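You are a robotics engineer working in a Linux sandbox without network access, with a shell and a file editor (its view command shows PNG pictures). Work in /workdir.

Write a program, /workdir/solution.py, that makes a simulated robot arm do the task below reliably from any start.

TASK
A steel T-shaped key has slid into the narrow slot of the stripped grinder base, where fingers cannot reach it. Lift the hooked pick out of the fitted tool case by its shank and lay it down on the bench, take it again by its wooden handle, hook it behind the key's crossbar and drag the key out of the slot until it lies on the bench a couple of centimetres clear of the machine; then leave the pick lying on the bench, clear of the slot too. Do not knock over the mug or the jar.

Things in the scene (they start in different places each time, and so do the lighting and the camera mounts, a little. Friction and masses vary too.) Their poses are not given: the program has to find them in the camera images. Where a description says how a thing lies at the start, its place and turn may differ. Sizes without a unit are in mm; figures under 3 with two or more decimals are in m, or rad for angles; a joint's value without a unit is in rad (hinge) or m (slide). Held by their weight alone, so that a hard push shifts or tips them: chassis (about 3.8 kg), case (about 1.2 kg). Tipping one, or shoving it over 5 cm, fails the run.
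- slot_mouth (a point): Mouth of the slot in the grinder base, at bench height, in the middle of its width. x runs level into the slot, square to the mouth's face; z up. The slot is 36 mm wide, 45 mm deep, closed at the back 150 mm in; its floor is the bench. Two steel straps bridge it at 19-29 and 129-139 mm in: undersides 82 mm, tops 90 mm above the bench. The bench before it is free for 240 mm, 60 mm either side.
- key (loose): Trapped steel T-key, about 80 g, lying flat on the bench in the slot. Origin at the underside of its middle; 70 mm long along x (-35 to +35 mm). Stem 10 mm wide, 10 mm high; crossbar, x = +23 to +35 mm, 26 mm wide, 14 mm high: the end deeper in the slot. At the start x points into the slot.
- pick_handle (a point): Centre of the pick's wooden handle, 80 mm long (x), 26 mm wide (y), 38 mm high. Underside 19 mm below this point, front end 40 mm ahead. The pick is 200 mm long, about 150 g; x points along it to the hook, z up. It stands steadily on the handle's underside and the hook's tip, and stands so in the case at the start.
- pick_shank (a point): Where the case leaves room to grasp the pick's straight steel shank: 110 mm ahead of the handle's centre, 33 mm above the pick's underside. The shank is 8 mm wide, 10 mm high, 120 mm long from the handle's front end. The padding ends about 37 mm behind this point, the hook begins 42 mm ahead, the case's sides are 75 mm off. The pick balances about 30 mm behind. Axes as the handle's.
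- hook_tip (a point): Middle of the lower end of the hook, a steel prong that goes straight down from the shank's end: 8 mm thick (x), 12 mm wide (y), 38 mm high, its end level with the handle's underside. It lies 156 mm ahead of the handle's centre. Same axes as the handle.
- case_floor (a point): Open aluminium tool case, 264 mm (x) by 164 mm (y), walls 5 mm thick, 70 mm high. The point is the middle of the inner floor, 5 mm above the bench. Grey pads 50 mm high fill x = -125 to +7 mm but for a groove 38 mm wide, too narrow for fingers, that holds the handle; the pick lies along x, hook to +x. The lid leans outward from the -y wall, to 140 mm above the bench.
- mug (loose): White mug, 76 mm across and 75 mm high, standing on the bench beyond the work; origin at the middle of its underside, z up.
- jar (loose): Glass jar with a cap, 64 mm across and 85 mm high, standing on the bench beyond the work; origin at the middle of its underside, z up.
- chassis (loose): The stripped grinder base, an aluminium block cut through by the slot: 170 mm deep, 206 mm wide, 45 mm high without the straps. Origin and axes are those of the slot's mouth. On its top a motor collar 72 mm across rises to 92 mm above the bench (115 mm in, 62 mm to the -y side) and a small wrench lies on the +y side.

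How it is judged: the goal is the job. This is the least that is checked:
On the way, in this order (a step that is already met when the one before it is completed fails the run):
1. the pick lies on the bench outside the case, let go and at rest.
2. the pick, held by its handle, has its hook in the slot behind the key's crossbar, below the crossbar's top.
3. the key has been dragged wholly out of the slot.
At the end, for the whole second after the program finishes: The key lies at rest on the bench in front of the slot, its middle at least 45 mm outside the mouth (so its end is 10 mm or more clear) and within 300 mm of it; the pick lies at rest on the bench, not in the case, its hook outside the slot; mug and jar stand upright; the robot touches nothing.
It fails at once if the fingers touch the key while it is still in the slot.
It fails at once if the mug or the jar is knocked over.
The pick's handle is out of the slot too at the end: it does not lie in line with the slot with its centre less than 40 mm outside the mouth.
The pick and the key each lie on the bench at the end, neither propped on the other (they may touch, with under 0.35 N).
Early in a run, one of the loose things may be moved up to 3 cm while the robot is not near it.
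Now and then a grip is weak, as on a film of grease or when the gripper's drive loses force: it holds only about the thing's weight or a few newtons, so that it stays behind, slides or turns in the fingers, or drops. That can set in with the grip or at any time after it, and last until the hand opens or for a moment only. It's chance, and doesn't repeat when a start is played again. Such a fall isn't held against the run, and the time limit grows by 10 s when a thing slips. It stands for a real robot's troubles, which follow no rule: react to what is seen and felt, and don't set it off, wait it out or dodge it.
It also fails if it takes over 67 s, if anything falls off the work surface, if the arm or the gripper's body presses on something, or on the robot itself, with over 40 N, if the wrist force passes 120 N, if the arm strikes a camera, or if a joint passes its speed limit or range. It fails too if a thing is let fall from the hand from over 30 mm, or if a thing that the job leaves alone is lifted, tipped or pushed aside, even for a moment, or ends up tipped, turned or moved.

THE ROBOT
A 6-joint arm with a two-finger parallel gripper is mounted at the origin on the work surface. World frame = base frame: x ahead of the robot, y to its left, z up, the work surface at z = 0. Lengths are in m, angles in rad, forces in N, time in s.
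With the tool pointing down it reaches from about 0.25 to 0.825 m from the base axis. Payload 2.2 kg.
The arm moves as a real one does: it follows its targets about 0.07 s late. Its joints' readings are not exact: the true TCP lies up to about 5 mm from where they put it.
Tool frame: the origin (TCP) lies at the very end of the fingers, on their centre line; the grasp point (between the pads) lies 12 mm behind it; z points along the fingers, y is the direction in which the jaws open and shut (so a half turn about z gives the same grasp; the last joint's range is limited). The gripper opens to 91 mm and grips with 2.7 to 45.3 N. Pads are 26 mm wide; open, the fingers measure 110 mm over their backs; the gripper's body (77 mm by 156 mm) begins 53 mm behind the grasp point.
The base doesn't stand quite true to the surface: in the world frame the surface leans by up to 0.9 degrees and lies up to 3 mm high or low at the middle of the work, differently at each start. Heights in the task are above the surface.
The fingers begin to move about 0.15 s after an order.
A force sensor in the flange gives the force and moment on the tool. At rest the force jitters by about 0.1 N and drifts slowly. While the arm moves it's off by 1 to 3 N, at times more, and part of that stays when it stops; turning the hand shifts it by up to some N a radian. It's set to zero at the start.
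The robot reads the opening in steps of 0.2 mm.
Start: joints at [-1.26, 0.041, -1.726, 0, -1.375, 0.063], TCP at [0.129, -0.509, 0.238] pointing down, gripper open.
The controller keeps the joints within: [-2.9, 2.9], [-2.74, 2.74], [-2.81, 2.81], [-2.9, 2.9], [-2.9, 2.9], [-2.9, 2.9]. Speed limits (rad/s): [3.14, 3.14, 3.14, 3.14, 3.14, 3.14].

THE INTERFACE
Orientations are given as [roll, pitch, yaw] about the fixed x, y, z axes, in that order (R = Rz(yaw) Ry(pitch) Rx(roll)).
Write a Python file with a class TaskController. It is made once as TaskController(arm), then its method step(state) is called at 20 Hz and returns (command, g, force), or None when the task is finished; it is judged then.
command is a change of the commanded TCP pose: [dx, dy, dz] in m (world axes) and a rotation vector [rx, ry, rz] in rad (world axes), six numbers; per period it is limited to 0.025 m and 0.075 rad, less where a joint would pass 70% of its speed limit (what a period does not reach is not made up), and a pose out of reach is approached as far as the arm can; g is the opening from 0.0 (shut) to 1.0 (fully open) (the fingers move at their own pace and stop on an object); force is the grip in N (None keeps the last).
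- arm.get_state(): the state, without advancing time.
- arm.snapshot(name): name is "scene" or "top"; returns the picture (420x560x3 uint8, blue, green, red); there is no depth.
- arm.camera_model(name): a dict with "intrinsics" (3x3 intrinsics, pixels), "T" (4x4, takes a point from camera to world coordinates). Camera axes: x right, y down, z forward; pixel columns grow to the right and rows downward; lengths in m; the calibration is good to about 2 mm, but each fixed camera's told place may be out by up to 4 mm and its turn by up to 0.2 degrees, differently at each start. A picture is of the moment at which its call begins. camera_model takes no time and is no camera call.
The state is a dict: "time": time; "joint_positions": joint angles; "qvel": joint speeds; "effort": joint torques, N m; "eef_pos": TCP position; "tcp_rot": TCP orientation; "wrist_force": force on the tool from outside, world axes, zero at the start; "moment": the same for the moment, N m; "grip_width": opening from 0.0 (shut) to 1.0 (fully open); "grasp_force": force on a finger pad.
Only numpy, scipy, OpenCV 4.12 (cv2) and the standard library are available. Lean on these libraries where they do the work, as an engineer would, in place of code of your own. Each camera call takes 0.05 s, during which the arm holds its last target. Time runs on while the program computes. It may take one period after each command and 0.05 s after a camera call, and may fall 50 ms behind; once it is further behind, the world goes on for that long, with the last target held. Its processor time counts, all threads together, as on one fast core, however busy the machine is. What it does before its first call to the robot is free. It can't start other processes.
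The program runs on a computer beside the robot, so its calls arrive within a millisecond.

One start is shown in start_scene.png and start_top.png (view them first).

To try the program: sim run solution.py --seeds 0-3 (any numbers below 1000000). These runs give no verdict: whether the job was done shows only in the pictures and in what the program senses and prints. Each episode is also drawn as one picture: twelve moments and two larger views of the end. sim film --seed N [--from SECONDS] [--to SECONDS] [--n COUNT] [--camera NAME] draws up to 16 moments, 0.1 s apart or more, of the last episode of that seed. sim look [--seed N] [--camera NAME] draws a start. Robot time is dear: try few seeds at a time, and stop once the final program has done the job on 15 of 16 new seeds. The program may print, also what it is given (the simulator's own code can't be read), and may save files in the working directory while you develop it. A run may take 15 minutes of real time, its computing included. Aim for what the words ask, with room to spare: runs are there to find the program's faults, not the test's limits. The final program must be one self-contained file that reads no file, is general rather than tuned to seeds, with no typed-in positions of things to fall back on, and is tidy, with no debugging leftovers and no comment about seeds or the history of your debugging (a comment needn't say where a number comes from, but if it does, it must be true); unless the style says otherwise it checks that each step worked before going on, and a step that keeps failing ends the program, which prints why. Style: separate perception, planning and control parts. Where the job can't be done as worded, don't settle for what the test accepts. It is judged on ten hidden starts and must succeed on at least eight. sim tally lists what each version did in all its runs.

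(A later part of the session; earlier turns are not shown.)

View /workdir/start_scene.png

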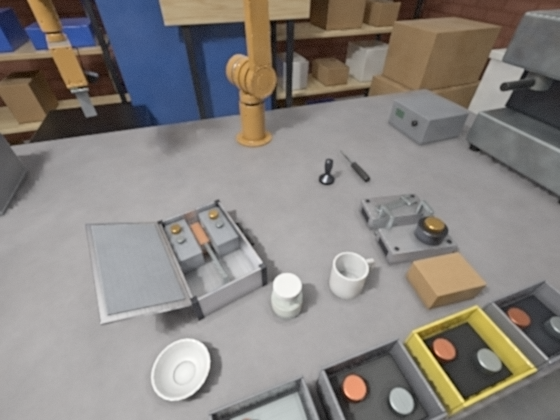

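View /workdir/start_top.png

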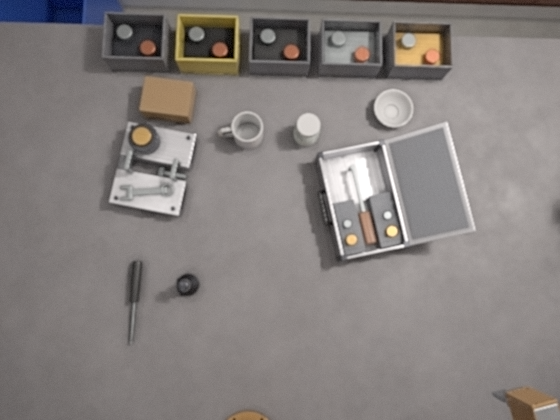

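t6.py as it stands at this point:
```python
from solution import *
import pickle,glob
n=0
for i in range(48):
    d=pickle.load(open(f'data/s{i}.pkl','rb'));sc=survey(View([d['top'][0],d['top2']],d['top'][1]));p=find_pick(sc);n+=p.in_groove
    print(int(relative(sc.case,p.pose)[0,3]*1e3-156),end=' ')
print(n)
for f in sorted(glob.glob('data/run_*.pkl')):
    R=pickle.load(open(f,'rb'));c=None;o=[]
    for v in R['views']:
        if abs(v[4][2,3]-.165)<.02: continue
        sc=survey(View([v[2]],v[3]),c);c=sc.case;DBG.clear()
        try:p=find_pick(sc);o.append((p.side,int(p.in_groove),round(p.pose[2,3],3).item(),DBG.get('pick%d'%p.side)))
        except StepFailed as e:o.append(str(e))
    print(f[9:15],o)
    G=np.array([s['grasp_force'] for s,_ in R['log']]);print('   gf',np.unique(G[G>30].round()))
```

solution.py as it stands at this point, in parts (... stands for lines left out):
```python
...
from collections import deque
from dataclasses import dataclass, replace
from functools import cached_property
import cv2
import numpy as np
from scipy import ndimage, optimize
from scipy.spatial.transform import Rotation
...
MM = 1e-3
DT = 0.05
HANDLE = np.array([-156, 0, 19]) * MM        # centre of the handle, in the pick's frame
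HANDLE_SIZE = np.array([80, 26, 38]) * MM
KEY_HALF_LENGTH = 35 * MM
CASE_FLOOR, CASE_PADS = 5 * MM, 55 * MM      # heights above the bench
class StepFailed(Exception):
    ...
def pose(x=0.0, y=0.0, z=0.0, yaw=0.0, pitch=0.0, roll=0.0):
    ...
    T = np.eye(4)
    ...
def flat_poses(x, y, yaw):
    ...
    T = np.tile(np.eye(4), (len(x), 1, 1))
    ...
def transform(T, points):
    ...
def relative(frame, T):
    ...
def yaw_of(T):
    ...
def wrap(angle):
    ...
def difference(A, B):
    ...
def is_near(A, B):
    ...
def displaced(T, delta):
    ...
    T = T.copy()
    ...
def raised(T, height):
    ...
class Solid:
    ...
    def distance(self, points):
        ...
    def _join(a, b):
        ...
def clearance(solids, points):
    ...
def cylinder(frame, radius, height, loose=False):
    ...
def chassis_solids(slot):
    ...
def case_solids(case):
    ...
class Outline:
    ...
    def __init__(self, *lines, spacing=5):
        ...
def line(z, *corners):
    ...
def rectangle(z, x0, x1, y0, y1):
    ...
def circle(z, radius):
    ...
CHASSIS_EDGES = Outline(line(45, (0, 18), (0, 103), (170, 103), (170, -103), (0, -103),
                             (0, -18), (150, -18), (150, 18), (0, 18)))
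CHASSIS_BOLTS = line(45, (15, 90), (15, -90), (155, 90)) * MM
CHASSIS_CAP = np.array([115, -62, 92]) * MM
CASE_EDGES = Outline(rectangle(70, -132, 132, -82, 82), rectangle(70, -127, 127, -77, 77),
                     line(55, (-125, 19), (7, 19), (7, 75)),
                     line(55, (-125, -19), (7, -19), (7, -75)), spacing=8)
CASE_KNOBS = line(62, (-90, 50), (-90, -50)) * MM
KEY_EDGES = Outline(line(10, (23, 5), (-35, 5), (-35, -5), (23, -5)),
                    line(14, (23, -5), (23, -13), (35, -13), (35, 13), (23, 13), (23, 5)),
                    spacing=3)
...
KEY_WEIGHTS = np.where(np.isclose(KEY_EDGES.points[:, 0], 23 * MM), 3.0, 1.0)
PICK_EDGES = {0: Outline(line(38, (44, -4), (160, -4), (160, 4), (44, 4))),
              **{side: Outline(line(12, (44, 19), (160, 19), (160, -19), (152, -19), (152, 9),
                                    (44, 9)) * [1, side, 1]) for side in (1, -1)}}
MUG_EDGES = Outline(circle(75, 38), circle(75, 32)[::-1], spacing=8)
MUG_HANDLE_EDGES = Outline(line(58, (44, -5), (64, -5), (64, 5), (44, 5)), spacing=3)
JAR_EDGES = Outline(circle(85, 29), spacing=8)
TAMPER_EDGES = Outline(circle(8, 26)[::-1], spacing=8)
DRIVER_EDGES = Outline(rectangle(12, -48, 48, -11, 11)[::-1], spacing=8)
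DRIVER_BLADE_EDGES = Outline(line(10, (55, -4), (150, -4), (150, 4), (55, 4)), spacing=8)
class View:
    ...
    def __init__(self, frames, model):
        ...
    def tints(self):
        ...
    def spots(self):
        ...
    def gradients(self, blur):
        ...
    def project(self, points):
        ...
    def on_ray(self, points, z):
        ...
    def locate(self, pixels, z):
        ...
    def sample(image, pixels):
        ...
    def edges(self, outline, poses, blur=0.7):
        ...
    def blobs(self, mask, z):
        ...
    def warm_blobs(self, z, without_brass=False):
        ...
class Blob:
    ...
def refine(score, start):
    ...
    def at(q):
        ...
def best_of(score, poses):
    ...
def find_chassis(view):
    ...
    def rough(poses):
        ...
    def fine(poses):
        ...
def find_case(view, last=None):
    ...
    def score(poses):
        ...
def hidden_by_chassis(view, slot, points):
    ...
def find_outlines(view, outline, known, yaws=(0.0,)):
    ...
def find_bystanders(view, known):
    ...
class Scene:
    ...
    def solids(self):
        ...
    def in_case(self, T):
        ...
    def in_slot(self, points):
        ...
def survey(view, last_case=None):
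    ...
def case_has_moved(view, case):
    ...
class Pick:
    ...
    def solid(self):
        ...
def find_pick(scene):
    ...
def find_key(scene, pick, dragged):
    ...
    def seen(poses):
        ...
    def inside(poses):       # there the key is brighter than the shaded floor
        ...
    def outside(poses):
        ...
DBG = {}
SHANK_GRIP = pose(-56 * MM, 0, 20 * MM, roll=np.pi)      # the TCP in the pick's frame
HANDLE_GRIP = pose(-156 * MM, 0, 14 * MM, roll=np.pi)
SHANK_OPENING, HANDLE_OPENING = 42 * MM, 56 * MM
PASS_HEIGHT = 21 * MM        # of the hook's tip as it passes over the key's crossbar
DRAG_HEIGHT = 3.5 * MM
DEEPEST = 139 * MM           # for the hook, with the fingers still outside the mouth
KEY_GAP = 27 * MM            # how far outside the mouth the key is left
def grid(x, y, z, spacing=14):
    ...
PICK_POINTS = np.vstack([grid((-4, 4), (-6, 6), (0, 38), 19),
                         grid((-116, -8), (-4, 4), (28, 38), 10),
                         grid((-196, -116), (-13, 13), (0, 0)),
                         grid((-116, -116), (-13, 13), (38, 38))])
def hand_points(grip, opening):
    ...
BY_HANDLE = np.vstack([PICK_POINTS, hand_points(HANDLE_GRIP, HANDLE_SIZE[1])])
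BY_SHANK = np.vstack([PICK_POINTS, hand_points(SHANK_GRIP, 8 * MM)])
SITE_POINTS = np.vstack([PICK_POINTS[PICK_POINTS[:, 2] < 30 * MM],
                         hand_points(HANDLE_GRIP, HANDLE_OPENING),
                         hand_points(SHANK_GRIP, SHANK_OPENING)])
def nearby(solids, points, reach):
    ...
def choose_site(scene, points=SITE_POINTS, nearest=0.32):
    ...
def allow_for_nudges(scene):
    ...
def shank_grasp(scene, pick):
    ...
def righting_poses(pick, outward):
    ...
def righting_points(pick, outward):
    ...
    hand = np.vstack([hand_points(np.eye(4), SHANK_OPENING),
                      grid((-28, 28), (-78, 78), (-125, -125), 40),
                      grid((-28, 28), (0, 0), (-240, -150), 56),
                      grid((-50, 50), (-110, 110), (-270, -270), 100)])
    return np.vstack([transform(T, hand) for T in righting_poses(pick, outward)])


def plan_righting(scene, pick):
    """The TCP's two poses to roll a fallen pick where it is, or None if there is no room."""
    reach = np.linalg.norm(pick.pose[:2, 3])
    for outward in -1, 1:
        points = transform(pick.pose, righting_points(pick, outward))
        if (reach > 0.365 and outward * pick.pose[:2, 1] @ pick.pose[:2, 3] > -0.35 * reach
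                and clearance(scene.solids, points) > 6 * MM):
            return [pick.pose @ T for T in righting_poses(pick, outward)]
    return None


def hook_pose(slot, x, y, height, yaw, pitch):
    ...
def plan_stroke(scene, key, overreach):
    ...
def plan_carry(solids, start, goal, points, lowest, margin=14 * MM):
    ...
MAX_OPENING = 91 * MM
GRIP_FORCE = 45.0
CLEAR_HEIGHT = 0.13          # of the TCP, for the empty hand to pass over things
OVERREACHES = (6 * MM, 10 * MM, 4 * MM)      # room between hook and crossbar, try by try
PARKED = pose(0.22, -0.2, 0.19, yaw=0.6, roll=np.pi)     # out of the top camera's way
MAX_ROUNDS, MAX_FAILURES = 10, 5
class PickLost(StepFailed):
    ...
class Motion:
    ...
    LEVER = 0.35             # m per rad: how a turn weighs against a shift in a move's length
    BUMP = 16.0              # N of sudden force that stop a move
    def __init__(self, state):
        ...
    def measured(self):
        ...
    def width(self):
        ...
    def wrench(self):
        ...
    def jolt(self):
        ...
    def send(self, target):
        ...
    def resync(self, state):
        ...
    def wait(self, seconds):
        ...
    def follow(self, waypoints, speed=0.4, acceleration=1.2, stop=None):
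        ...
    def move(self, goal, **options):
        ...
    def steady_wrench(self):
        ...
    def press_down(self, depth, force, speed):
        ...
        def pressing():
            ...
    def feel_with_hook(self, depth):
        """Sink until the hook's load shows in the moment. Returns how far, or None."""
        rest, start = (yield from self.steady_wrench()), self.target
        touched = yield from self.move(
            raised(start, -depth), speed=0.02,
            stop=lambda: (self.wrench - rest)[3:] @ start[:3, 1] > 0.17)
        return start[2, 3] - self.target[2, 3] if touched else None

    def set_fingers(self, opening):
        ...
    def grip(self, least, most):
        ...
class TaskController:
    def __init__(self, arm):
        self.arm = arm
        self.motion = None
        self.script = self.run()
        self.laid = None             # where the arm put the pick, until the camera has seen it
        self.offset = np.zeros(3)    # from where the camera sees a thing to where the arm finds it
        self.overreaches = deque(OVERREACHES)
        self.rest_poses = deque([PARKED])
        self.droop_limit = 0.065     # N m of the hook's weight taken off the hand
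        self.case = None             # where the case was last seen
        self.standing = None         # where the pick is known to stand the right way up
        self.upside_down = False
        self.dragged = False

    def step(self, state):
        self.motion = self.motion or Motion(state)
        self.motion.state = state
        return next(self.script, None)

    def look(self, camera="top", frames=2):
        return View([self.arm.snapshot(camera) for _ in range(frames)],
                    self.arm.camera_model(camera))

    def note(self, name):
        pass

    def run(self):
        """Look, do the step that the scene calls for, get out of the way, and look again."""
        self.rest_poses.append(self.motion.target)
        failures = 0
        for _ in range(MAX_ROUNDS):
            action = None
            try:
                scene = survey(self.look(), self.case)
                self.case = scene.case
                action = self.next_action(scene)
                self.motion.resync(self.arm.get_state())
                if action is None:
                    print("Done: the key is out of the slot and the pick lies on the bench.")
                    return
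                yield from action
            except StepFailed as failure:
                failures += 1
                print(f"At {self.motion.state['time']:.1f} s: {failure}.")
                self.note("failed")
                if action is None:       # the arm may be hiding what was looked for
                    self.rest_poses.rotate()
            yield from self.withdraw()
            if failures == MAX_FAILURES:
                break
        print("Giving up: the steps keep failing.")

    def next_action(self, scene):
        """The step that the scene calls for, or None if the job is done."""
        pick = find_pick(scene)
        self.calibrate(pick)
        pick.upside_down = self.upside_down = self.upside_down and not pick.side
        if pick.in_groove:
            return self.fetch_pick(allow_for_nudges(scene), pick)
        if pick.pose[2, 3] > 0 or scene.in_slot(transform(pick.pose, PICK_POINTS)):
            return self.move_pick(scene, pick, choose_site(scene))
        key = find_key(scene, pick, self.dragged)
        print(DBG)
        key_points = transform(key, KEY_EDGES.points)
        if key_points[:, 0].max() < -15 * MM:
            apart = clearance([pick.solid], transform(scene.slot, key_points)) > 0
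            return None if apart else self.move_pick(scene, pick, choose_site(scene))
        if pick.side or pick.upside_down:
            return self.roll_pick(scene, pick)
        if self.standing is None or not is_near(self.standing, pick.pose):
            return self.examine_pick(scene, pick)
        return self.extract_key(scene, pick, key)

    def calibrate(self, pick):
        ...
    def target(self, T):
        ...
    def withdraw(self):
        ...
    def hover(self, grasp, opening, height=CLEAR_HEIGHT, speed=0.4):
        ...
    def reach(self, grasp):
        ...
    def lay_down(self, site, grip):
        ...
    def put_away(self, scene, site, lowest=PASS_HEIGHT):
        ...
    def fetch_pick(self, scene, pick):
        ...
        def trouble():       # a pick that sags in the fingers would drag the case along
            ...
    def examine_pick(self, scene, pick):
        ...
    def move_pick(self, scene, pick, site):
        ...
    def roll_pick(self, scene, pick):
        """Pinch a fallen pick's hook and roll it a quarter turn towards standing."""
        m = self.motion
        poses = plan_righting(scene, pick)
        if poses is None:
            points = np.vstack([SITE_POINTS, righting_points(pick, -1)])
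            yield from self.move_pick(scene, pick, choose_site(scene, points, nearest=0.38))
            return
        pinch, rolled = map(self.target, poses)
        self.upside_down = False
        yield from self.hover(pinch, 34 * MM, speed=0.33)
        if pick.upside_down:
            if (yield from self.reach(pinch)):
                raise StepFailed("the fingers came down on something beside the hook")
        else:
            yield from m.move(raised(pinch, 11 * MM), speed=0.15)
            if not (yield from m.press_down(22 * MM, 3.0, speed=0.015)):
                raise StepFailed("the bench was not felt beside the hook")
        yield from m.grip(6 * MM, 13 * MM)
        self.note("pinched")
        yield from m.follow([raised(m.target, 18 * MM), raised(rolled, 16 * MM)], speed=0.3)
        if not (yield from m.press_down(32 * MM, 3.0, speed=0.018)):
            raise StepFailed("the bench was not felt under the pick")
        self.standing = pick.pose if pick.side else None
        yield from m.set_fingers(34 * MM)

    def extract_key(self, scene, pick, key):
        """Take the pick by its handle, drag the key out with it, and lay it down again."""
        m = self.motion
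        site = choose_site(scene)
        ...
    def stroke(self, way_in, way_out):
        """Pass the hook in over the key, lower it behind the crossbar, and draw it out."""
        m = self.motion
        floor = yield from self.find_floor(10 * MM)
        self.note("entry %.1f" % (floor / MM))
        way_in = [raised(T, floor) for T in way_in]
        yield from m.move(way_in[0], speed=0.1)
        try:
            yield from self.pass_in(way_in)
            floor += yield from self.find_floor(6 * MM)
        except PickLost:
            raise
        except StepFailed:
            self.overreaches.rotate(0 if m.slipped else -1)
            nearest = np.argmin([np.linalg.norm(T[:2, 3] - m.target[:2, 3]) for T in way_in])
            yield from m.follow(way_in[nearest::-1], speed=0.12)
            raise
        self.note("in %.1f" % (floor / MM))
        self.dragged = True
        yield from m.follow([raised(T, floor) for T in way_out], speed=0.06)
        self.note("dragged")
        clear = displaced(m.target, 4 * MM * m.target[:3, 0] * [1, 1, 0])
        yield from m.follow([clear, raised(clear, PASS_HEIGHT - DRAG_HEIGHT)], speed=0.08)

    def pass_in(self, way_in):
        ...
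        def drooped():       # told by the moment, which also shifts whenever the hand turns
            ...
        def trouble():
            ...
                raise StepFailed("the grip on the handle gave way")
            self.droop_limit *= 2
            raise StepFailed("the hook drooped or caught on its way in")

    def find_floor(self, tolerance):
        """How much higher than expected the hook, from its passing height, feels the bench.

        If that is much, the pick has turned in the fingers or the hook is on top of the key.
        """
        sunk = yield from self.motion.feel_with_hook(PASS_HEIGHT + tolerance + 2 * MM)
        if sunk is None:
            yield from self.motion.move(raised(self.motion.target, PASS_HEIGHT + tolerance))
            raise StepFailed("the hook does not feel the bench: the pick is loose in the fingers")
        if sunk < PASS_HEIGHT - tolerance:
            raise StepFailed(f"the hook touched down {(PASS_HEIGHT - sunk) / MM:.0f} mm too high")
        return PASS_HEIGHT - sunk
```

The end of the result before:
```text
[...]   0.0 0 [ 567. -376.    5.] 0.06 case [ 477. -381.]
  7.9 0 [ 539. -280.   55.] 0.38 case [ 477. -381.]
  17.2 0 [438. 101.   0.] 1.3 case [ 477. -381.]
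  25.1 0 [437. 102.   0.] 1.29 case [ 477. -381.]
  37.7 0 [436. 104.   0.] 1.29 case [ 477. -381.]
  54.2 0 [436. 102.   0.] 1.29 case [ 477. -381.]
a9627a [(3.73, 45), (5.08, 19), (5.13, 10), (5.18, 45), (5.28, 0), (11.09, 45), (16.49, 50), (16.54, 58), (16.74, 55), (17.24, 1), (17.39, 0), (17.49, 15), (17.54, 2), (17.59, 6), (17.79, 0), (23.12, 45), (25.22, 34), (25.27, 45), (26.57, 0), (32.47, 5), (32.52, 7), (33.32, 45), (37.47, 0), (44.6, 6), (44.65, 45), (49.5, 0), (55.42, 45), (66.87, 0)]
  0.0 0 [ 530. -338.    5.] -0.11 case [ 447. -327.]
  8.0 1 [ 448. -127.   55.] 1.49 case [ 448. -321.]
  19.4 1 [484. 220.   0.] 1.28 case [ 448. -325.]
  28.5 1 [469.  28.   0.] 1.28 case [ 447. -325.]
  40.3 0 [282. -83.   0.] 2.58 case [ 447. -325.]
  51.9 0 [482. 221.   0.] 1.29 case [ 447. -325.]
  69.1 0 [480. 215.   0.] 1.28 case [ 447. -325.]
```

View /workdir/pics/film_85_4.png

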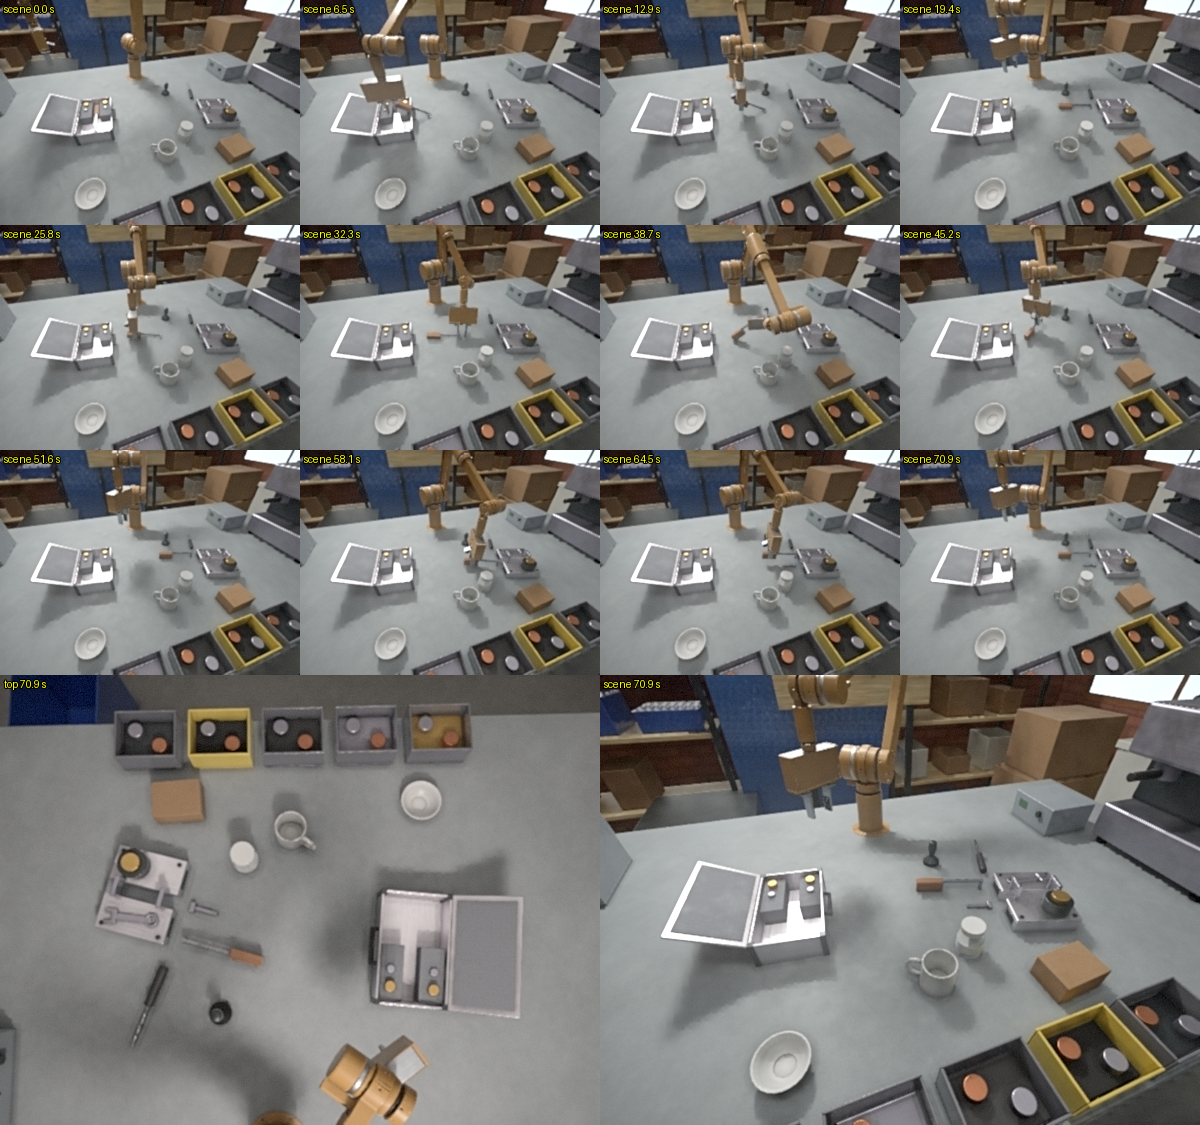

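```bash
cd /workdir; sim film --seed 4 --from 35.6 --to 39.2 --n 9 --camera scene; python3 - <<'E'
import pickle,numpy as np
R=pickle.load(open('data/run_a9627a.pkl','rb'))
for st,T in R['log'][::2]:
    if 35.3<st['time']<39.3:print('%.2f'%st['time'],(T[:3,3]*1e3).round(),(st['eef_pos']*1e3).round(),st['wrist_force'].round(1),round(st['grip_width']*91,1),st['joint_positions'].round(2))
E
cp pics/$(ls -t pics | head -1) a.png
```

View /workdir/a.png

```text
picture: /workdir/pics/part_4_4.png
35.37 [469.  28.  28.] [467.  29.  30.] [ 5.  -2.4 -4.2] 7.4 [-0.02  0.84 -1.36  0.24 -1.89  0.22]
35.47 [469.  28.  28.] [467.  29.  28.] [ 5.7 -1.9 -4.4] 7.4 [-0.02  0.87 -1.33  0.25 -1.93  0.22]
35.57 [469.  28.  28.] [467.  29.  29.] [ 5.3 -1.9 -4.3] 7.4 [-0.02  0.88 -1.32  0.25 -1.94  0.22]
35.67 [469.  28.  28.] [467.  28.  29.] [ 5.4 -1.8 -4.4] 7.4 [-0.02  0.88 -1.32  0.25 -1.94  0.22]
35.77 [469.  28.  27.] [468.  28.  30.] [ 5.5 -1.5 -3.7] 7.4 [-0.02  0.88 -1.32  0.25 -1.94  0.22]
35.87 [469.  28.  25.] [469.  28.  29.] [ 5.2 -2.  -3.6] 7.4 [-0.02  0.88 -1.32  0.25 -1.94  0.22]
35.97 [469.  28.  24.] [468.  28.  28.] [ 5.6 -2.7 -3.8] 7.4 [-0.02  0.89 -1.31  0.25 -1.94  0.22]
36.07 [469.  28.  22.] [468.  28.  26.] [ 6.  -1.7 -3.8] 7.4 [-0.02  0.89 -1.31  0.25 -1.94  0.22]
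36.17 [469.  28.  20.] [468.  28.  24.] [ 6.3 -2.6 -4.5] 7.4 [-0.02  0.89 -1.31  0.25 -1.94  0.22]
36.27 [469.  28.  18.] [468.  28.  22.] [ 5.9 -1.7 -3.1] 7.4 [-0.02  0.9  -1.31  0.25 -1.94  0.22]
36.37 [469.  28.  16.] [468.  28.  20.] [ 6.2 -2.3 -3.7] 7.4 [-0.02  0.9  -1.31  0.25 -1.93  0.22]
36.47 [469.  28.  15.] [469.  28.  18.] [ 6.  -2.4 -3.2] 7.4 [-0.02  0.9  -1.31  0.25 -1.93  0.22]
36.57 [469.  28.  13.] [469.  28.  16.] [ 5.9 -1.8 -3. ] 7.4 [-0.02  0.91 -1.31  0.25 -1.93  0.22]
36.67 [469.  28.  11.] [469.  28.  14.] [ 5.6 -1.7 -2.3] 7.4 [-0.02  0.91 -1.31  0.25 -1.93  0.22]
36.77 [469.  28.  13.] [469.  28.  13.] [ 5.3 -1.9  3.8] 7.4 [-0.02  0.91 -1.31  0.25 -1.93  0.22]
36.87 [469.  28.  14.] [469.  28.  13.] [ 4.8 -1.8  3.5] 7.4 [-0.02  0.91 -1.31  0.25 -1.93  0.22]
36.97 [469.  28.  15.] [469.  28.  13.] [ 4.7 -1.9  3.5] 7.4 [-0.02  0.91 -1.31  0.25 -1.93  0.22]
37.07 [469.  28.  16.] [469.  28.  13.] [ 4.8 -1.8  3.4] 7.4 [-0.02  0.91 -1.31  0.25 -1.93  0.22]
37.17 [469.  28.  17.] [469.  28.  14.] [ 3.9 -2.2  1.3] 7.4 [-0.02  0.91 -1.31  0.25 -1.93  0.22]
37.27 [469.  28.  16.] [469.  28.  14.] [ 5.  -2.  -2.5] 7.4 [-0.02  0.91 -1.31  0.25 -1.93  0.22]
37.37 [469.  28.  16.] [469.  28.  14.] [ 5.4 -1.7 -3.2] 7.4 [-0.02  0.91 -1.31  0.25 -1.93  0.22]
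37.47 [469.  28.  16.] [470.  28.  15.] [ 5.8 -1.7 -2.8] 9.8 [-0.02  0.91 -1.31  0.25 -1.93  0.22]
37.57 [469.  28.  16.] [470.  28.  16.] [ 5.7 -1.6 -3.9] 19.3 [-0.02  0.9  -1.31  0.25 -1.93  0.22]
37.67 [469.  28.  16.] [470.  28.  17.] [ 5.7 -2.  -4. ] 30.0 [-0.02  0.9  -1.31  0.25 -1.93  0.22]
37.77 [469.  28.  16.] [470.  28.  17.] [ 6.2 -1.9 -3.9] 33.5 [-0.02  0.9  -1.31  0.25 -1.93  0.22]
37.87 [469.  28.  16.] [470.  28.  17.] [ 5.9 -2.2 -4.4] 34.0 [-0.02  0.9  -1.31  0.25 -1.93  0.22]
37.97 [478.  25.  22.] [470.  28.  18.] [ 5.9 -1.7 -4.4] 34.0 [-0.02  0.9  -1.31  0.25 -1.93  0.22]
38.07 [500.  18.  36.] [473.  26.  23.] [ 3.9 -2.8 -4.7] 34.0 [-0.03  0.91 -1.29  0.25 -1.95  0.22]
38.17 [501.  18.  73.] [493.  20.  37.] [ 6.3 -2.6 -5.9] 34.0 [-0.03  0.93 -1.22  0.25 -2.    0.23]
38.27 [501.  18. 107.] [500.  16.  65.] [ 5.2 -1.9 -4.5] 34.0 [-0.04  0.9  -1.2   0.25 -2.04  0.24]
38.37 [501.  18. 126.] [500.  15. 102.] [ 7.3 -3.3 -3.3] 34.0 [-0.04  0.85 -1.2   0.25 -2.09  0.25]
38.47 [501.  18. 130.] [500.  16. 125.] [ 5.  -1.1 -2.1] 34.0 [-0.04  0.82 -1.2   0.26 -2.12  0.26]
38.57 [498.  15. 131.] [500.  16. 130.] [ 5.9 -2.1 -3.2] 34.0 [-0.04  0.81 -1.2   0.26 -2.13  0.26]
38.67 [484.   4. 134.] [499.  16. 132.] [ 6.9 -1.  -3.9] 34.0 [-0.04  0.81 -1.21  0.26 -2.12  0.25]
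38.77 [466.  -9. 137.] [489.   7. 134.] [ 6.5  0.  -4.4] 34.0 [-0.04  0.75 -1.27  0.22 -2.08  0.19]
38.87 [449. -23. 141.] [471.  -7. 139.] [ 4.1 -1.9 -4.1] 34.0 [-0.05  0.67 -1.36  0.17 -2.02  0.12]
38.97 [431. -37. 145.] [453. -20. 144.] [ 5.7 -2.  -2.5] 34.0 [-0.05  0.58 -1.45  0.13 -1.96  0.04]
39.07 [413. -50. 149.] [436. -34. 148.] [ 5.8 -2.6 -3. ] 34.0 [-0.06  0.5  -1.53  0.09 -1.9  -0.03]
39.17 [396. -64. 152.] [418. -47. 151.] [ 7.6 -0.6 -2.6] 34.0 [-0.07  0.41 -1.62  0.06 -1.84 -0.1 ]
39.27 [378. -77. 156.] [400. -61. 155.] [ 7.2  0.5 -3.7] 34.0 [-0.09  0.32 -1.7   0.03 -1.78 -0.16]
```

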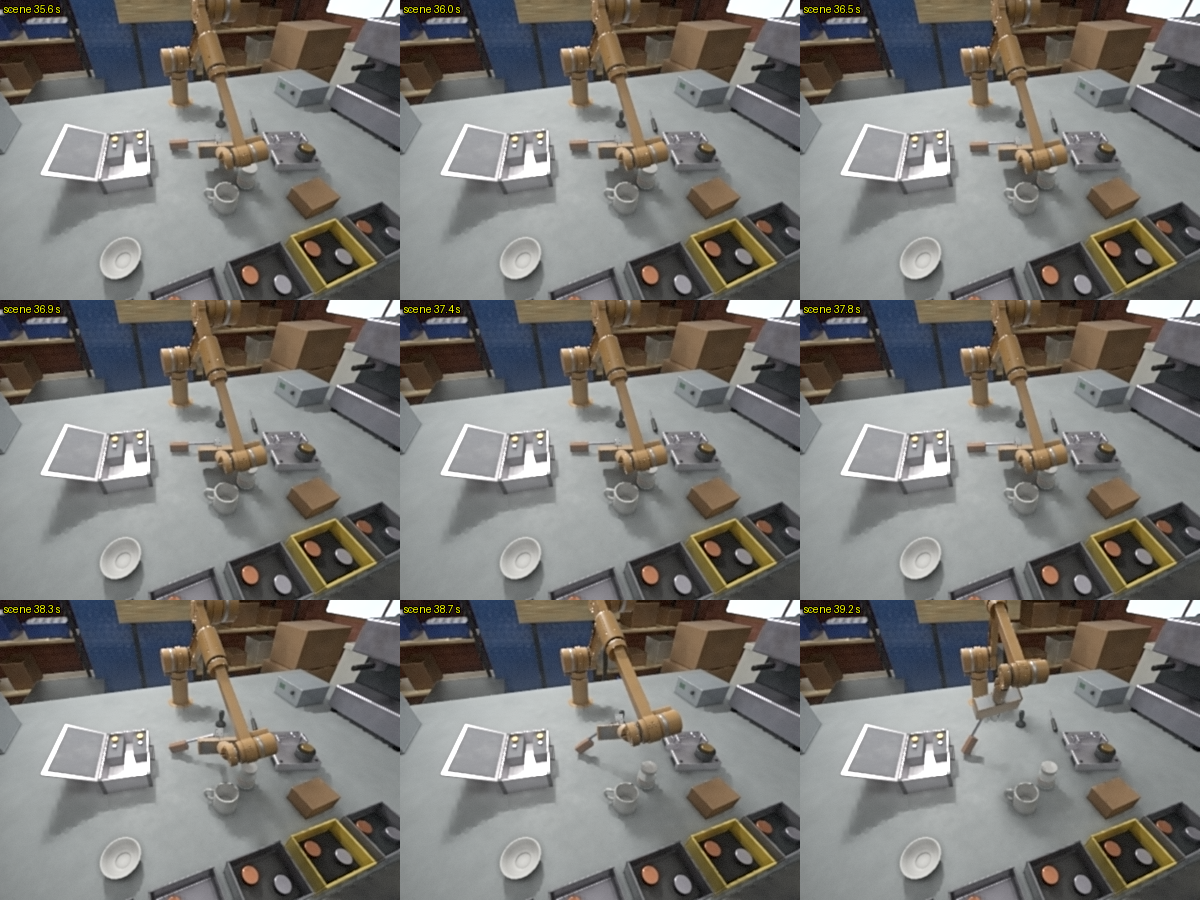

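```bash
cd /workdir; cat p1.py p2.py > full.py; python3 - <<'E'
import re
s=open('full.py').read()
def rep(a,b,n=1):
    global s
    assert s.count(a)==n,(s.count(a),a); s=s.replace(a,b)
s=re.sub(r"\n *(if blob.centre\[0\] > 0.3: )?DBG\[.*","",s)
rep("\n\nDBG = {}\n","")
s=re.sub(r"\n *(self\.note\(.*|print\(DBG\)|print\('calib'.*|print\(\"RESYNC.*)","",s)
rep('''    def note(self, name):
        pass

''','')
rep('''    def look(self, camera="top", frames=2):
        return View([self.arm.snapshot(camera) for _ in range(frames)],
                    self.arm.camera_model(camera))''','''    def look(self):
        return View([self.arm.snapshot("top") for _ in range(2)], self.arm.camera_model("top"))''')
rep('''        yield from m.set_fingers(34 * MM)

''','''        yield from m.set_fingers(34 * MM)
        # One finger is now under the shank: slide it out before the hand rises.
        away = -m.target[:3, 2] * [1, 1, 0]
        yield from m.move(raised(displaced(m.target, 40 * MM * away), 5 * MM), speed=0.1)

''')
rep('''            points = np.vstack([SITE_POINTS, righting_points(pick, -1)])
            yield from self.move_pick(scene, pick, choose_site(scene, points, nearest=0.38))
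''','''            yield from self.move_pick(scene, pick, choose_righting_site(scene, pick))
''')
rep('''def plan_righting(''','''def choose_righting_site(scene, pick):
    return choose_site(scene, np.vstack([SITE_POINTS, righting_points(pick, -1)]), nearest=0.38)


def plan_righting(''')
rep('''        if pick.pose[2, 3] > 0 or scene.in_slot(transform(pick.pose, PICK_POINTS)):
            return self.move_pick(scene, pick, choose_site(scene))
''','''        if pick.pose[2, 3] > 0 or scene.in_slot(transform(pick.pose, PICK_POINTS)):
            to_roll = pick.side and not self.dragged
            site = choose_righting_site(scene, pick) if to_roll else choose_site(scene)
            return self.move_pick(scene, pick, site)
''')
rep('''            stop=lambda: (self.wrench - rest)[3:] @ start[:3, 1] > 0.17)''','''            stop=lambda: self.slipped or (self.wrench - rest)[3:] @ start[:3, 1] > 0.17)''')
rep('''        if sunk is None:
''','''        if self.motion.slipped:
            return 0.0
        if sunk is None:
''')
rep('''        If that is much, the pick has turned in the fingers or the hook is on top of the key.
''','''        If that is much, the pick has turned in the fingers or the hook is on top of the key.
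        If the grip gives way meanwhile, the hook drops on the bench and tells nothing.
''')
rep('''        yield from m.move(way_in[0], speed=0.1)
''','''        yield from m.move(way_in[0], speed=0.1)
        if m.slipped:
            raise StepFailed("the grip on the handle gave way")
''')
rep('''                    print("Done: the key is out of the slot and the pick lies on the bench.")
''','''                    print("Done: the key is out of the slot and the pick lies on the bench.")
''')
rep('''        key_points = transform(key, KEY_EDGES.points)
''','''        print(f"The key's middle is {abs(key[0, 3]) / MM:.0f} mm "
              f"{'inside' if key[0, 3] > 0 else 'outside'} the mouth.")
        key_points = transform(key, KEY_EDGES.points)
''')
rep("self.overreaches = deque(OVERREACHES)\n        self.rest_poses = deque([PARKED])\n","self.overreaches = deque(OVERREACHES)\n        self.rest_poses = deque([PARKED])\n")
open('solution.py','w').write(s)
E
awk 'length>100{print FILENAME": "FNR}' solution.py; sed -n '/^# ---.*control/,$p' solution.py
cat > t9.py <<'E'
from solution import *
import pickle,glob
for f in sorted(glob.glob('data/run_*.pkl')):
    R=pickle.load(open(f,'rb'));c=None;S=[]
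    for v in R['views']:
        if abs(v[4][2,3]-.165)<.02: continue
        sc=survey(View([v[2]],v[3]),c);c=sc.case;S.append((v[0],sc))
    print(f[9:15],[(round(t),[int(min(np.linalg.norm(a.frame[:2,3]-b.frame[:2,3]) for b in sc.bystanders)*1e3) for a in S[-1][1].bystanders if a.z[1] in(75,85,92,16)]) for t,sc in S[:3]])
E
python3 t9.py
```

```text
solution.py: 657
solution.py: 1016
# ----------------------------------------------------------------------------- control

MAX_OPENING = 91 * MM
GRIP_FORCE = 45.0
CLEAR_HEIGHT = 0.13          # of the TCP, for the empty hand to pass over things
OVERREACHES = (6 * MM, 10 * MM, 4 * MM)      # room between hook and crossbar, try by try
PARKED = pose(0.22, -0.2, 0.19, yaw=0.6, roll=np.pi)     # out of the top camera's way
MAX_ROUNDS, MAX_FAILURES = 10, 5


class PickLost(StepFailed):
    """The pick is not between the fingers."""


class Motion:
    """Moves of the TCP and the fingers. Each is a generator of one command per period."""

    LEVER = 0.35             # m per rad: how a turn weighs against a shift in a move's length
    BUMP = 16.0              # N of sudden force that stop a move

    def __init__(self, state):
        self.state = state
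        self.target = self.measured
        self.opening = MAX_OPENING
        self.held_width = None       # the opening with the pick in the fingers
        self.held_force = 0.0
        self.slipped = False         # whether the grip has given way, however briefly
        self.trend = self.wrench

    @property
    def measured(self):
        roll, pitch, yaw = self.state["tcp_rot"]
        return pose(*self.state["eef_pos"], yaw, pitch, roll)

    @property
    def width(self):
        return self.state["grip_width"] * MAX_OPENING

    @property
    def wrench(self):
        return np.r_[self.state["wrist_force"], self.state["moment"]]

    @property
    def jolt(self):
        """The wrench less its slow trend, which the sensor's offset follows."""
        return self.wrench - self.trend

    def send(self, target):
        delta = difference(self.target, target)
        delta /= max(1, np.linalg.norm(delta[:3]) / 0.025, np.linalg.norm(delta[3:]) / 0.075)
        self.target = displaced(self.target, delta)
        self.trend = self.trend + 0.15 * self.jolt
        yield delta, self.opening / MAX_OPENING, GRIP_FORCE
        if self.held_width:
            self.slipped |= self.state["grasp_force"] < self.held_force - 3
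            if self.width < self.held_width / 2:
                self.held_width = None
                raise PickLost("the pick slipped out of the fingers")

    def resync(self, state):
        """At rest: take up any part of the commands that the arm's speed limits cut off."""
        self.state = state
        error = difference(self.target, self.measured)
        if np.linalg.norm(error[:3]) > 3.5 * MM or np.linalg.norm(error[3:]) > 0.012:
            self.target = self.measured

    def wait(self, seconds):
        for _ in range(round(seconds / DT)):
            yield from self.send(self.target)

    def follow(self, waypoints, speed=0.4, acceleration=1.2, stop=None):
        """Run through the waypoints, easing in and out. Returns True if stop() cut it short."""
        poses = [self.target, *waypoints]
        legs = [difference(A, B) for A, B in zip(poses, poses[1:])]
        lengths = [max(np.linalg.norm(d[:3]), self.LEVER * np.linalg.norm(d[3:]), 1e-6)
                   for d in legs]
        marks = np.r_[0, np.cumsum(lengths)]
        speed = min(speed, np.sqrt(marks[-1] * acceleration))
        rates = np.convolve(np.ones(int(np.ceil(marks[-1] / speed / DT))),
                            np.hanning(int(np.ceil(speed / acceleration / DT)) + 2)[1:-1])
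        for along in np.cumsum(rates) / rates.sum() * marks[-1]:
            i = min(np.searchsorted(marks, along), len(legs)) - 1
            previous = self.target
            yield from self.send(displaced(poses[i], legs[i] * (along - marks[i]) / lengths[i]))
            step = difference(previous, self.target)
            if stop and stop():
                yield from self.send(displaced(self.target, -2 * step))
                return True
            if np.linalg.norm(self.jolt[:3]) > self.BUMP and self.jolt[:3] @ step[:3] < 0:
                yield from self.send(self.measured)
                raise StepFailed("the tool ran into something")
        return False

    def move(self, goal, **options):
        return (yield from self.follow([goal], **options))

    def steady_wrench(self):
        yield from self.wait(0.15)
        samples = []
        for _ in range(3):
            yield from self.wait(DT)
            samples.append(self.wrench)
        return np.mean(samples, axis=0)

    def press_down(self, depth, force, speed):
        """Sink until pushed back with a force, then take the load off. Returns whether it was.

        The joints stick, so the target has to rise by a few mm before the load goes.
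        """
        rest = yield from self.steady_wrench()

        def pressing():
            return self.wrench[2] - rest[2] > force

        if not (yield from self.move(raised(self.target, -depth), speed=speed, stop=pressing)):
            return False
        yield from self.move(raised(self.target, 6 * MM), speed=0.01, stop=lambda: not pressing())
        return True

    def feel_with_hook(self, depth):
        """Sink until the hook's load shows in the moment. Returns how far, or None."""
        rest, start = (yield from self.steady_wrench()), self.target
        touched = yield from self.move(
            raised(start, -depth), speed=0.02,
            stop=lambda: self.slipped or (self.wrench - rest)[3:] @ start[:3, 1] > 0.17)
        return start[2, 3] - self.target[2, 3] if touched else None

    def set_fingers(self, opening):
        """Open or close, and wait until the fingers have come to rest."""
        self.opening, self.held_width = opening, None
        yield from self.wait(0.25)
        for _ in range(30):
            before = self.width
            yield from self.wait(DT)
            if abs(self.width - before) < 0.3 * MM:
                break

    def grip(self, least, most):
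        """Close on a part of the pick that is between two widths."""
        yield from self.set_fingers(0)
        if self.width < least / 2:
            raise PickLost("the fingers closed on nothing")
        if not least < self.width < most:
            raise StepFailed(f"the fingers closed to {self.width / MM:.0f} mm, not as expected")
        self.held_width, self.held_force = self.width, self.state["grasp_force"]
        self.slipped = self.held_force < 0.8 * GRIP_FORCE


class TaskController:
    def __init__(self, arm):
        self.arm = arm
        self.motion = None
        self.script = self.run()
        self.laid = None             # where the arm put the pick, until the camera has seen it
        self.offset = np.zeros(3)    # from where the camera sees a thing to where the arm finds it
        self.overreaches = deque(OVERREACHES)
        self.rest_poses = deque([PARKED])
        self.droop_limit = 0.065     # N m of the hook's weight taken off the hand
        self.case = None             # where the case was last seen
        self.standing = None         # where the pick is known to stand the right way up
        self.upside_down = False
        self.dragged = False

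    def step(self, state):
        self.motion = self.motion or Motion(state)
        self.motion.state = state
        return next(self.script, None)

    def look(self):
        return View([self.arm.snapshot("top") for _ in range(2)], self.arm.camera_model("top"))

    def run(self):
        """Look, do the step that the scene calls for, get out of the way, and look again."""
        self.rest_poses.append(self.motion.target)
        failures = 0
        for _ in range(MAX_ROUNDS):
            action = None
            try:
                scene = survey(self.look(), self.case)
                self.case = scene.case
                action = self.next_action(scene)
                self.motion.resync(self.arm.get_state())
                if action is None:
                    print("Done: the key is out of the slot and the pick lies on the bench.")
                    return
                yield from action
            except StepFailed as failure:
                failures += 1
                print(f"At {self.motion.state['time']:.1f} s: {failure}.")
                if action is None:       # the arm may be hiding what was looked for
                    self.rest_poses.rotate()
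            yield from self.withdraw()
            if failures == MAX_FAILURES:
                break
        print("Giving up: the steps keep failing.")

    def next_action(self, scene):
        """The step that the scene calls for, or None if the job is done."""
        pick = find_pick(scene)
        self.calibrate(pick)
        pick.upside_down = self.upside_down = self.upside_down and not pick.side
        if pick.in_groove:
            return self.fetch_pick(allow_for_nudges(scene), pick)
        if pick.pose[2, 3] > 0 or scene.in_slot(transform(pick.pose, PICK_POINTS)):
            to_roll = pick.side and not self.dragged
            site = choose_righting_site(scene, pick) if to_roll else choose_site(scene)
            return self.move_pick(scene, pick, site)
        key = find_key(scene, pick, self.dragged)
        print(f"The key's middle is {abs(key[0, 3]) / MM:.0f} mm "
              f"{'inside' if key[0, 3] > 0 else 'outside'} the mouth.")
        key_points = transform(key, KEY_EDGES.points)
        if key_points[:, 0].max() < -15 * MM:
            apart = clearance([pick.solid], transform(scene.slot, key_points)) > 0
            return None if apart else self.move_pick(scene, pick, choose_site(scene))
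        if pick.side or pick.upside_down:
            return self.roll_pick(scene, pick)
        if self.standing is None or not is_near(self.standing, pick.pose):
            return self.examine_pick(scene, pick)
        return self.extract_key(scene, pick, key)

    def calibrate(self, pick):
        """The fingers centre the pick, so a pick just laid shows the camera's sideways error."""
        if self.laid is not None and not pick.side:
            error = relative(self.laid, pick.pose)
            sideways = transform(error, HANDLE[None])[0, 1]
            if abs(sideways) < 14 * MM and abs(yaw_of(error)) < 0.06:
                self.offset = -sideways * self.laid[:3, 1] * [1, 1, 0]
        self.laid = None

    def target(self, T):
        """The TCP's target for a pose worked out from the pictures."""
        return displaced(T, self.offset)

    def withdraw(self):
        """Let go, back off along the fingers, and take the hand out of the picture."""
        m = self.motion
        if m.opening == 0:
            yield from m.move(raised(m.measured, 3 * MM))
            yield from m.set_fingers(m.width + 24 * MM)
        for _ in range(2):
            try:
                back = m.target @ pose(z=-40 * MM)
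                yield from m.follow([back, raised(back, max(CLEAR_HEIGHT - back[2, 3], 0))])
                upright = m.target[2, 2] < -0.98
                yield from m.move(self.rest_poses[0], speed=0.45 if upright else 0.3)
                return
            except StepFailed as failure:
                print(f"While withdrawing: {failure}.")

    def hover(self, grasp, opening, height=CLEAR_HEIGHT, speed=0.4):
        self.motion.opening = opening
        yield from self.motion.move(raised(grasp, height - grasp[2, 3]), speed=speed)

    def reach(self, grasp):
        """Bring the open hand down on a grasp. Returns True if it was stopped on the way."""
        m = self.motion
        yield from m.move(raised(grasp, 40 * MM), speed=0.25)
        return (yield from m.move(grasp, speed=0.07, stop=lambda: m.jolt[2] > 7))

    def lay_down(self, site, grip):
        """Lower the held pick on the site until the bench bears it, and let go."""
        m = self.motion
        low = raised(self.target(site @ grip), 9 * MM)
        for _ in range(6):
            if not (yield from m.move(low, speed=0.08, stop=lambda: m.jolt[2] > 8)):
                break
            # A pick that has turned in the fingers lands on one end: draw it out flat.
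            along = (1 if grip is SHANK_GRIP else -1) * 12 * MM * site[:3, 0]
            low = displaced(low, along)
            yield from m.move(displaced(m.target, along), speed=0.1)
        if not (yield from m.press_down(32 * MM, 5.0, speed=0.012)):
            raise StepFailed("the bench was not felt under the pick")
        self.laid = m.target @ np.linalg.inv(grip)
        self.standing = site
        yield from m.set_fingers(m.width + 30 * MM)

    def put_away(self, scene, site, lowest=PASS_HEIGHT):
        """Carry the pick to the site by its handle and lay it down."""
        m = self.motion
        start = displaced(m.target, -self.offset) @ np.linalg.inv(HANDLE_GRIP)
        way = plan_carry(scene.solids, start, raised(site, PASS_HEIGHT), BY_HANDLE, lowest)
        yield from m.follow([self.target(T @ HANDLE_GRIP) for T in way], speed=0.18)
        yield from self.lay_down(site, HANDLE_GRIP)

    def fetch_pick(self, scene, pick):
        """Lift the pick out of the case by its shank and lay it on the bench."""
        m = self.motion
        grasp, site = self.target(shank_grasp(scene, pick)), choose_site(scene)
        way = plan_carry(scene.solids, raised(pick.pose, 80 * MM), raised(site, 22 * MM),
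                         BY_SHANK, 22 * MM)
        way = [self.target(T @ SHANK_GRIP) for T in way]
        yield from self.hover(grasp, SHANK_OPENING, 0.165)
        if case_has_moved(self.look(), scene.case):
            raise StepFailed("the case has been moved")
        if (yield from self.reach(grasp)):
            self.offset = self.offset + 6 * MM * pick.pose[:3, 0]
            raise StepFailed("the fingers came down on the case's padding")
        yield from m.grip(6 * MM, 14 * MM)

        def trouble():       # a pick that sags in the fingers would drag the case along
            handle_end = m.target @ pose(-0.13)
            return (scene.in_case(m.target) or scene.in_case(handle_end)) and (
                m.slipped or m.width > m.held_width + MM
                or np.hypot(*m.jolt[3:5]) > 0.25 or abs(m.jolt[5]) > 0.15)

        m.trend = m.wrench
        lifted = raised(grasp, way[0][2, 3] - grasp[2, 3])
        if ((yield from m.move(lifted, speed=0.2, stop=lambda: m.slipped))
                or (yield from m.follow(way[1:], speed=0.22, acceleration=0.5, stop=trouble))):
            yield from m.move(raised(grasp, m.target[2, 3] - grasp[2, 3]), speed=0.2)
            yield from m.move(grasp, speed=0.08, stop=lambda: m.jolt[2] > 8)
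            raise StepFailed("the grip on the shank gave way, so the pick was put back")
        yield from self.lay_down(site, SHANK_GRIP)

    def examine_pick(self, scene, pick):
        """Feel for a dropped pick's shank: if it is there the pick stands, else it is upside down."""
        m = self.motion
        grasp, site = self.target(pick.pose @ SHANK_GRIP), choose_site(scene)
        way = plan_carry(scene.solids, pick.pose, raised(site, 15 * MM), BY_SHANK, 15 * MM)
        yield from self.hover(grasp, SHANK_OPENING)
        if (yield from self.reach(grasp)):
            yield from m.move(raised(grasp, CLEAR_HEIGHT))
            yield from self.move_pick(scene, pick, site)
            return
        try:
            yield from m.grip(6 * MM, 14 * MM)
        except PickLost:
            print("The pick lies upside down.")
            pick.upside_down = self.upside_down = True
            yield from m.move(raised(grasp, 0.09))
            yield from self.roll_pick(scene, pick)
            return
        yield from m.follow([self.target(T @ SHANK_GRIP) for T in way], speed=0.22)
        yield from self.lay_down(site, SHANK_GRIP)

    def move_pick(self, scene, pick, site):
        """Take a pick that has dropped in an awkward place to the site, whichever way up it is."""
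        m = self.motion
        grasp = self.target(raised(pick.pose @ HANDLE_GRIP, -6 * MM * abs(pick.side)))
        yield from self.hover(grasp, 68 * MM, 0.165)
        if (yield from self.reach(grasp)):
            yield from m.move(raised(m.measured, 4 * MM))
        yield from m.grip(18 * MM, 47 * MM)
        yield from m.move(raised(m.target, 26 * MM), speed=0.1)
        if scene.in_slot(pick.pose[None, :3, 3]):
            depth = relative(scene.slot, pick.pose)[0, 3] + 15 * MM
            yield from m.move(displaced(m.target, -depth * scene.slot[:3, 0]), speed=0.08)
        yield from self.put_away(scene, site)
        self.standing = None

    def roll_pick(self, scene, pick):
        """Pinch a fallen pick's hook and roll it a quarter turn towards standing."""
        m = self.motion
        poses = plan_righting(scene, pick)
        if poses is None:
            yield from self.move_pick(scene, pick, choose_righting_site(scene, pick))
            return
        pinch, rolled = map(self.target, poses)
        self.upside_down = False
        yield from self.hover(pinch, 34 * MM, speed=0.33)
        if pick.upside_down:
            if (yield from self.reach(pinch)):
                raise StepFailed("the fingers came down on something beside the hook")
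        else:
            yield from m.move(raised(pinch, 11 * MM), speed=0.15)
            if not (yield from m.press_down(22 * MM, 3.0, speed=0.015)):
                raise StepFailed("the bench was not felt beside the hook")
        yield from m.grip(6 * MM, 13 * MM)
        yield from m.follow([raised(m.target, 18 * MM), raised(rolled, 16 * MM)], speed=0.3)
        if not (yield from m.press_down(32 * MM, 3.0, speed=0.018)):
            raise StepFailed("the bench was not felt under the pick")
        self.standing = pick.pose if pick.side else None
        yield from m.set_fingers(34 * MM)
        # One finger is now under the shank: slide it out before the hand rises.
        away = -m.target[:3, 2] * [1, 1, 0]
        yield from m.move(raised(displaced(m.target, 40 * MM * away), 5 * MM), speed=0.1)

    def extract_key(self, scene, pick, key):
        """Take the pick by its handle, drag the key out with it, and lay it down again."""
        m = self.motion
        site = choose_site(scene)
        way_in, way_out = plan_stroke(scene, key, self.overreaches[0])
        approach = plan_carry(scene.solids, pick.pose, way_in[0], BY_HANDLE, 15 * MM)
        approach, way_in, way_out = ([self.target(T @ HANDLE_GRIP) for T in way]
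                                     for way in (approach, way_in, way_out))
        grasp = self.target(pick.pose @ HANDLE_GRIP)
        yield from self.hover(grasp, HANDLE_OPENING)
        if (yield from self.reach(grasp)):
            raise StepFailed("the fingers came down on something beside the handle")
        yield from m.grip(23 * MM, 29 * MM)
        try:
            yield from m.move(approach[0], speed=0.15)
            if (yield from m.follow(approach[1:] + way_in[:1], speed=0.2, stop=lambda: m.slipped)):
                raise StepFailed("the grip on the handle gave way")
            yield from self.stroke(way_in, way_out)
        except PickLost:
            raise
        except StepFailed:
            yield from self.put_away(scene, site)
            raise
        yield from self.put_away(scene, site)

    def stroke(self, way_in, way_out):
        """Pass the hook in over the key, lower it behind the crossbar, and draw it out."""
        m = self.motion
        floor = yield from self.find_floor(10 * MM)
        way_in = [raised(T, floor) for T in way_in]
        yield from m.move(way_in[0], speed=0.1)
        if m.slipped:
            raise StepFailed("the grip on the handle gave way")
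        try:
            yield from self.pass_in(way_in)
            floor += yield from self.find_floor(6 * MM)
        except PickLost:
            raise
        except StepFailed:
            self.overreaches.rotate(0 if m.slipped else -1)
            nearest = np.argmin([np.linalg.norm(T[:2, 3] - m.target[:2, 3]) for T in way_in])
            yield from m.follow(way_in[nearest::-1], speed=0.12)
            raise
        self.dragged = True
        yield from m.follow([raised(T, floor) for T in way_out], speed=0.06)
        clear = displaced(m.target, 4 * MM * m.target[:3, 0] * [1, 1, 0])
        yield from m.follow([clear, raised(clear, PASS_HEIGHT - DRAG_HEIGHT)], speed=0.08)

    def pass_in(self, way_in):
        """Slide the hook in, stopping before it can push the key deeper or the chassis away."""
        m = self.motion
        m.trend = yield from m.steady_wrench()
        history = deque(maxlen=9)

        def drooped():       # told by the moment, which also shifts whenever the hand turns
            history.append((m.target, m.wrench[3:] @ m.target[:3, 1]))
            poses, moments = zip(*history)
            return (len(history) == history.maxlen
                    and np.linalg.norm(difference(poses[0], poses[-1])[3:]) < 0.002
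                    and min(moments[-3:]) - np.median(moments[:5]) > self.droop_limit)

        def trouble():
            return (drooped() or m.slipped
                    or np.linalg.norm(m.jolt[:3]) > 6 or abs(m.jolt[5]) > 0.25)

        if (yield from m.follow(way_in[1:], speed=0.1, acceleration=0.3, stop=trouble)):
            if m.slipped:
                raise StepFailed("the grip on the handle gave way")
            self.droop_limit *= 2
            raise StepFailed("the hook drooped or caught on its way in")

    def find_floor(self, tolerance):
        """How much higher than expected the hook, from its passing height, feels the bench.

        If that is much, the pick has turned in the fingers or the hook is on top of the key.
        If the grip gives way meanwhile, the hook drops on the bench and tells nothing.
        """
        sunk = yield from self.motion.feel_with_hook(PASS_HEIGHT + tolerance + 2 * MM)
        if self.motion.slipped:
            return 0.0
        if sunk is None:
            yield from self.motion.move(raised(self.motion.target, PASS_HEIGHT + tolerance))
            raise StepFailed("the hook does not feel the bench: the pick is loose in the fingers")
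        if sunk < PASS_HEIGHT - tolerance:
            raise StepFailed(f"the hook touched down {(PASS_HEIGHT - sunk) / MM:.0f} mm too high")
        return PASS_HEIGHT - sunk
11a640 [(0, [17, 0, 0, 4, 435, 257]), (11, [0, 0, 0, 0, 341, 66]), (29, [0, 0, 0, 0, 0, 0])]
32029c [(0, [0, 28, 0, 0, 0, 0]), (8, [0, 0, 0, 0, 0, 79]), (17, [0, 0, 0, 0, 2, 0])]
4a788e [(0, [16, 0, 0, 0, 404, 173]), (6, [0, 0, 0, 0, 3, 173]), (13, [0, 0, 0, 0, 3, 173])]
4d8e9f [(0, [22, 0, 0, 1, 367, 1]), (12, [0, 0, 0, 0, 3, 0]), (29, [0, 0, 0, 0, 0, 0])]
713cc4 [(0, [20, 0, 0, 10, 130]), (12, [0, 0, 0, 0, 0])]
81704b [(0, [21, 1, 1, 24, 323, 190]), (13, [0, 0, 0, 0, 0, 0])]
938866 [(0, [0, 24, 0, 0, 0, 0]), (9, [0, 0, 0, 0, 2, 0]), (18, [0, 0, 0, 0, 0, 0])]
93bf15 [(0, [20, 0, 0, 0, 1, 76]), (9, [0, 0, 0, 26, 13, 50]), (19, [0, 0, 0, 0, 0, 76])]
a9627a [(0, [17, 0, 1, 1, 350]), (8, [0, 0, 0, 0, 2]), (19, [0, 0, 0, 0, 1])]
b3d52d [(0, [23, 0, 0, 0, 10, 384]), (12, [0, 0, 0, 0, 0, 0])]
b88010 [(0, [20, 0, 0, 0, 431]), (11, [0, 0, 0, 0, 4]), (20, [0, 0, 0, 0, 0])]
c2be78 [(0, [0, 16, 0, 0, 388]), (11, [0, 0, 0, 0, 1]), (28, [0, 0, 0, 0, 0])]
```

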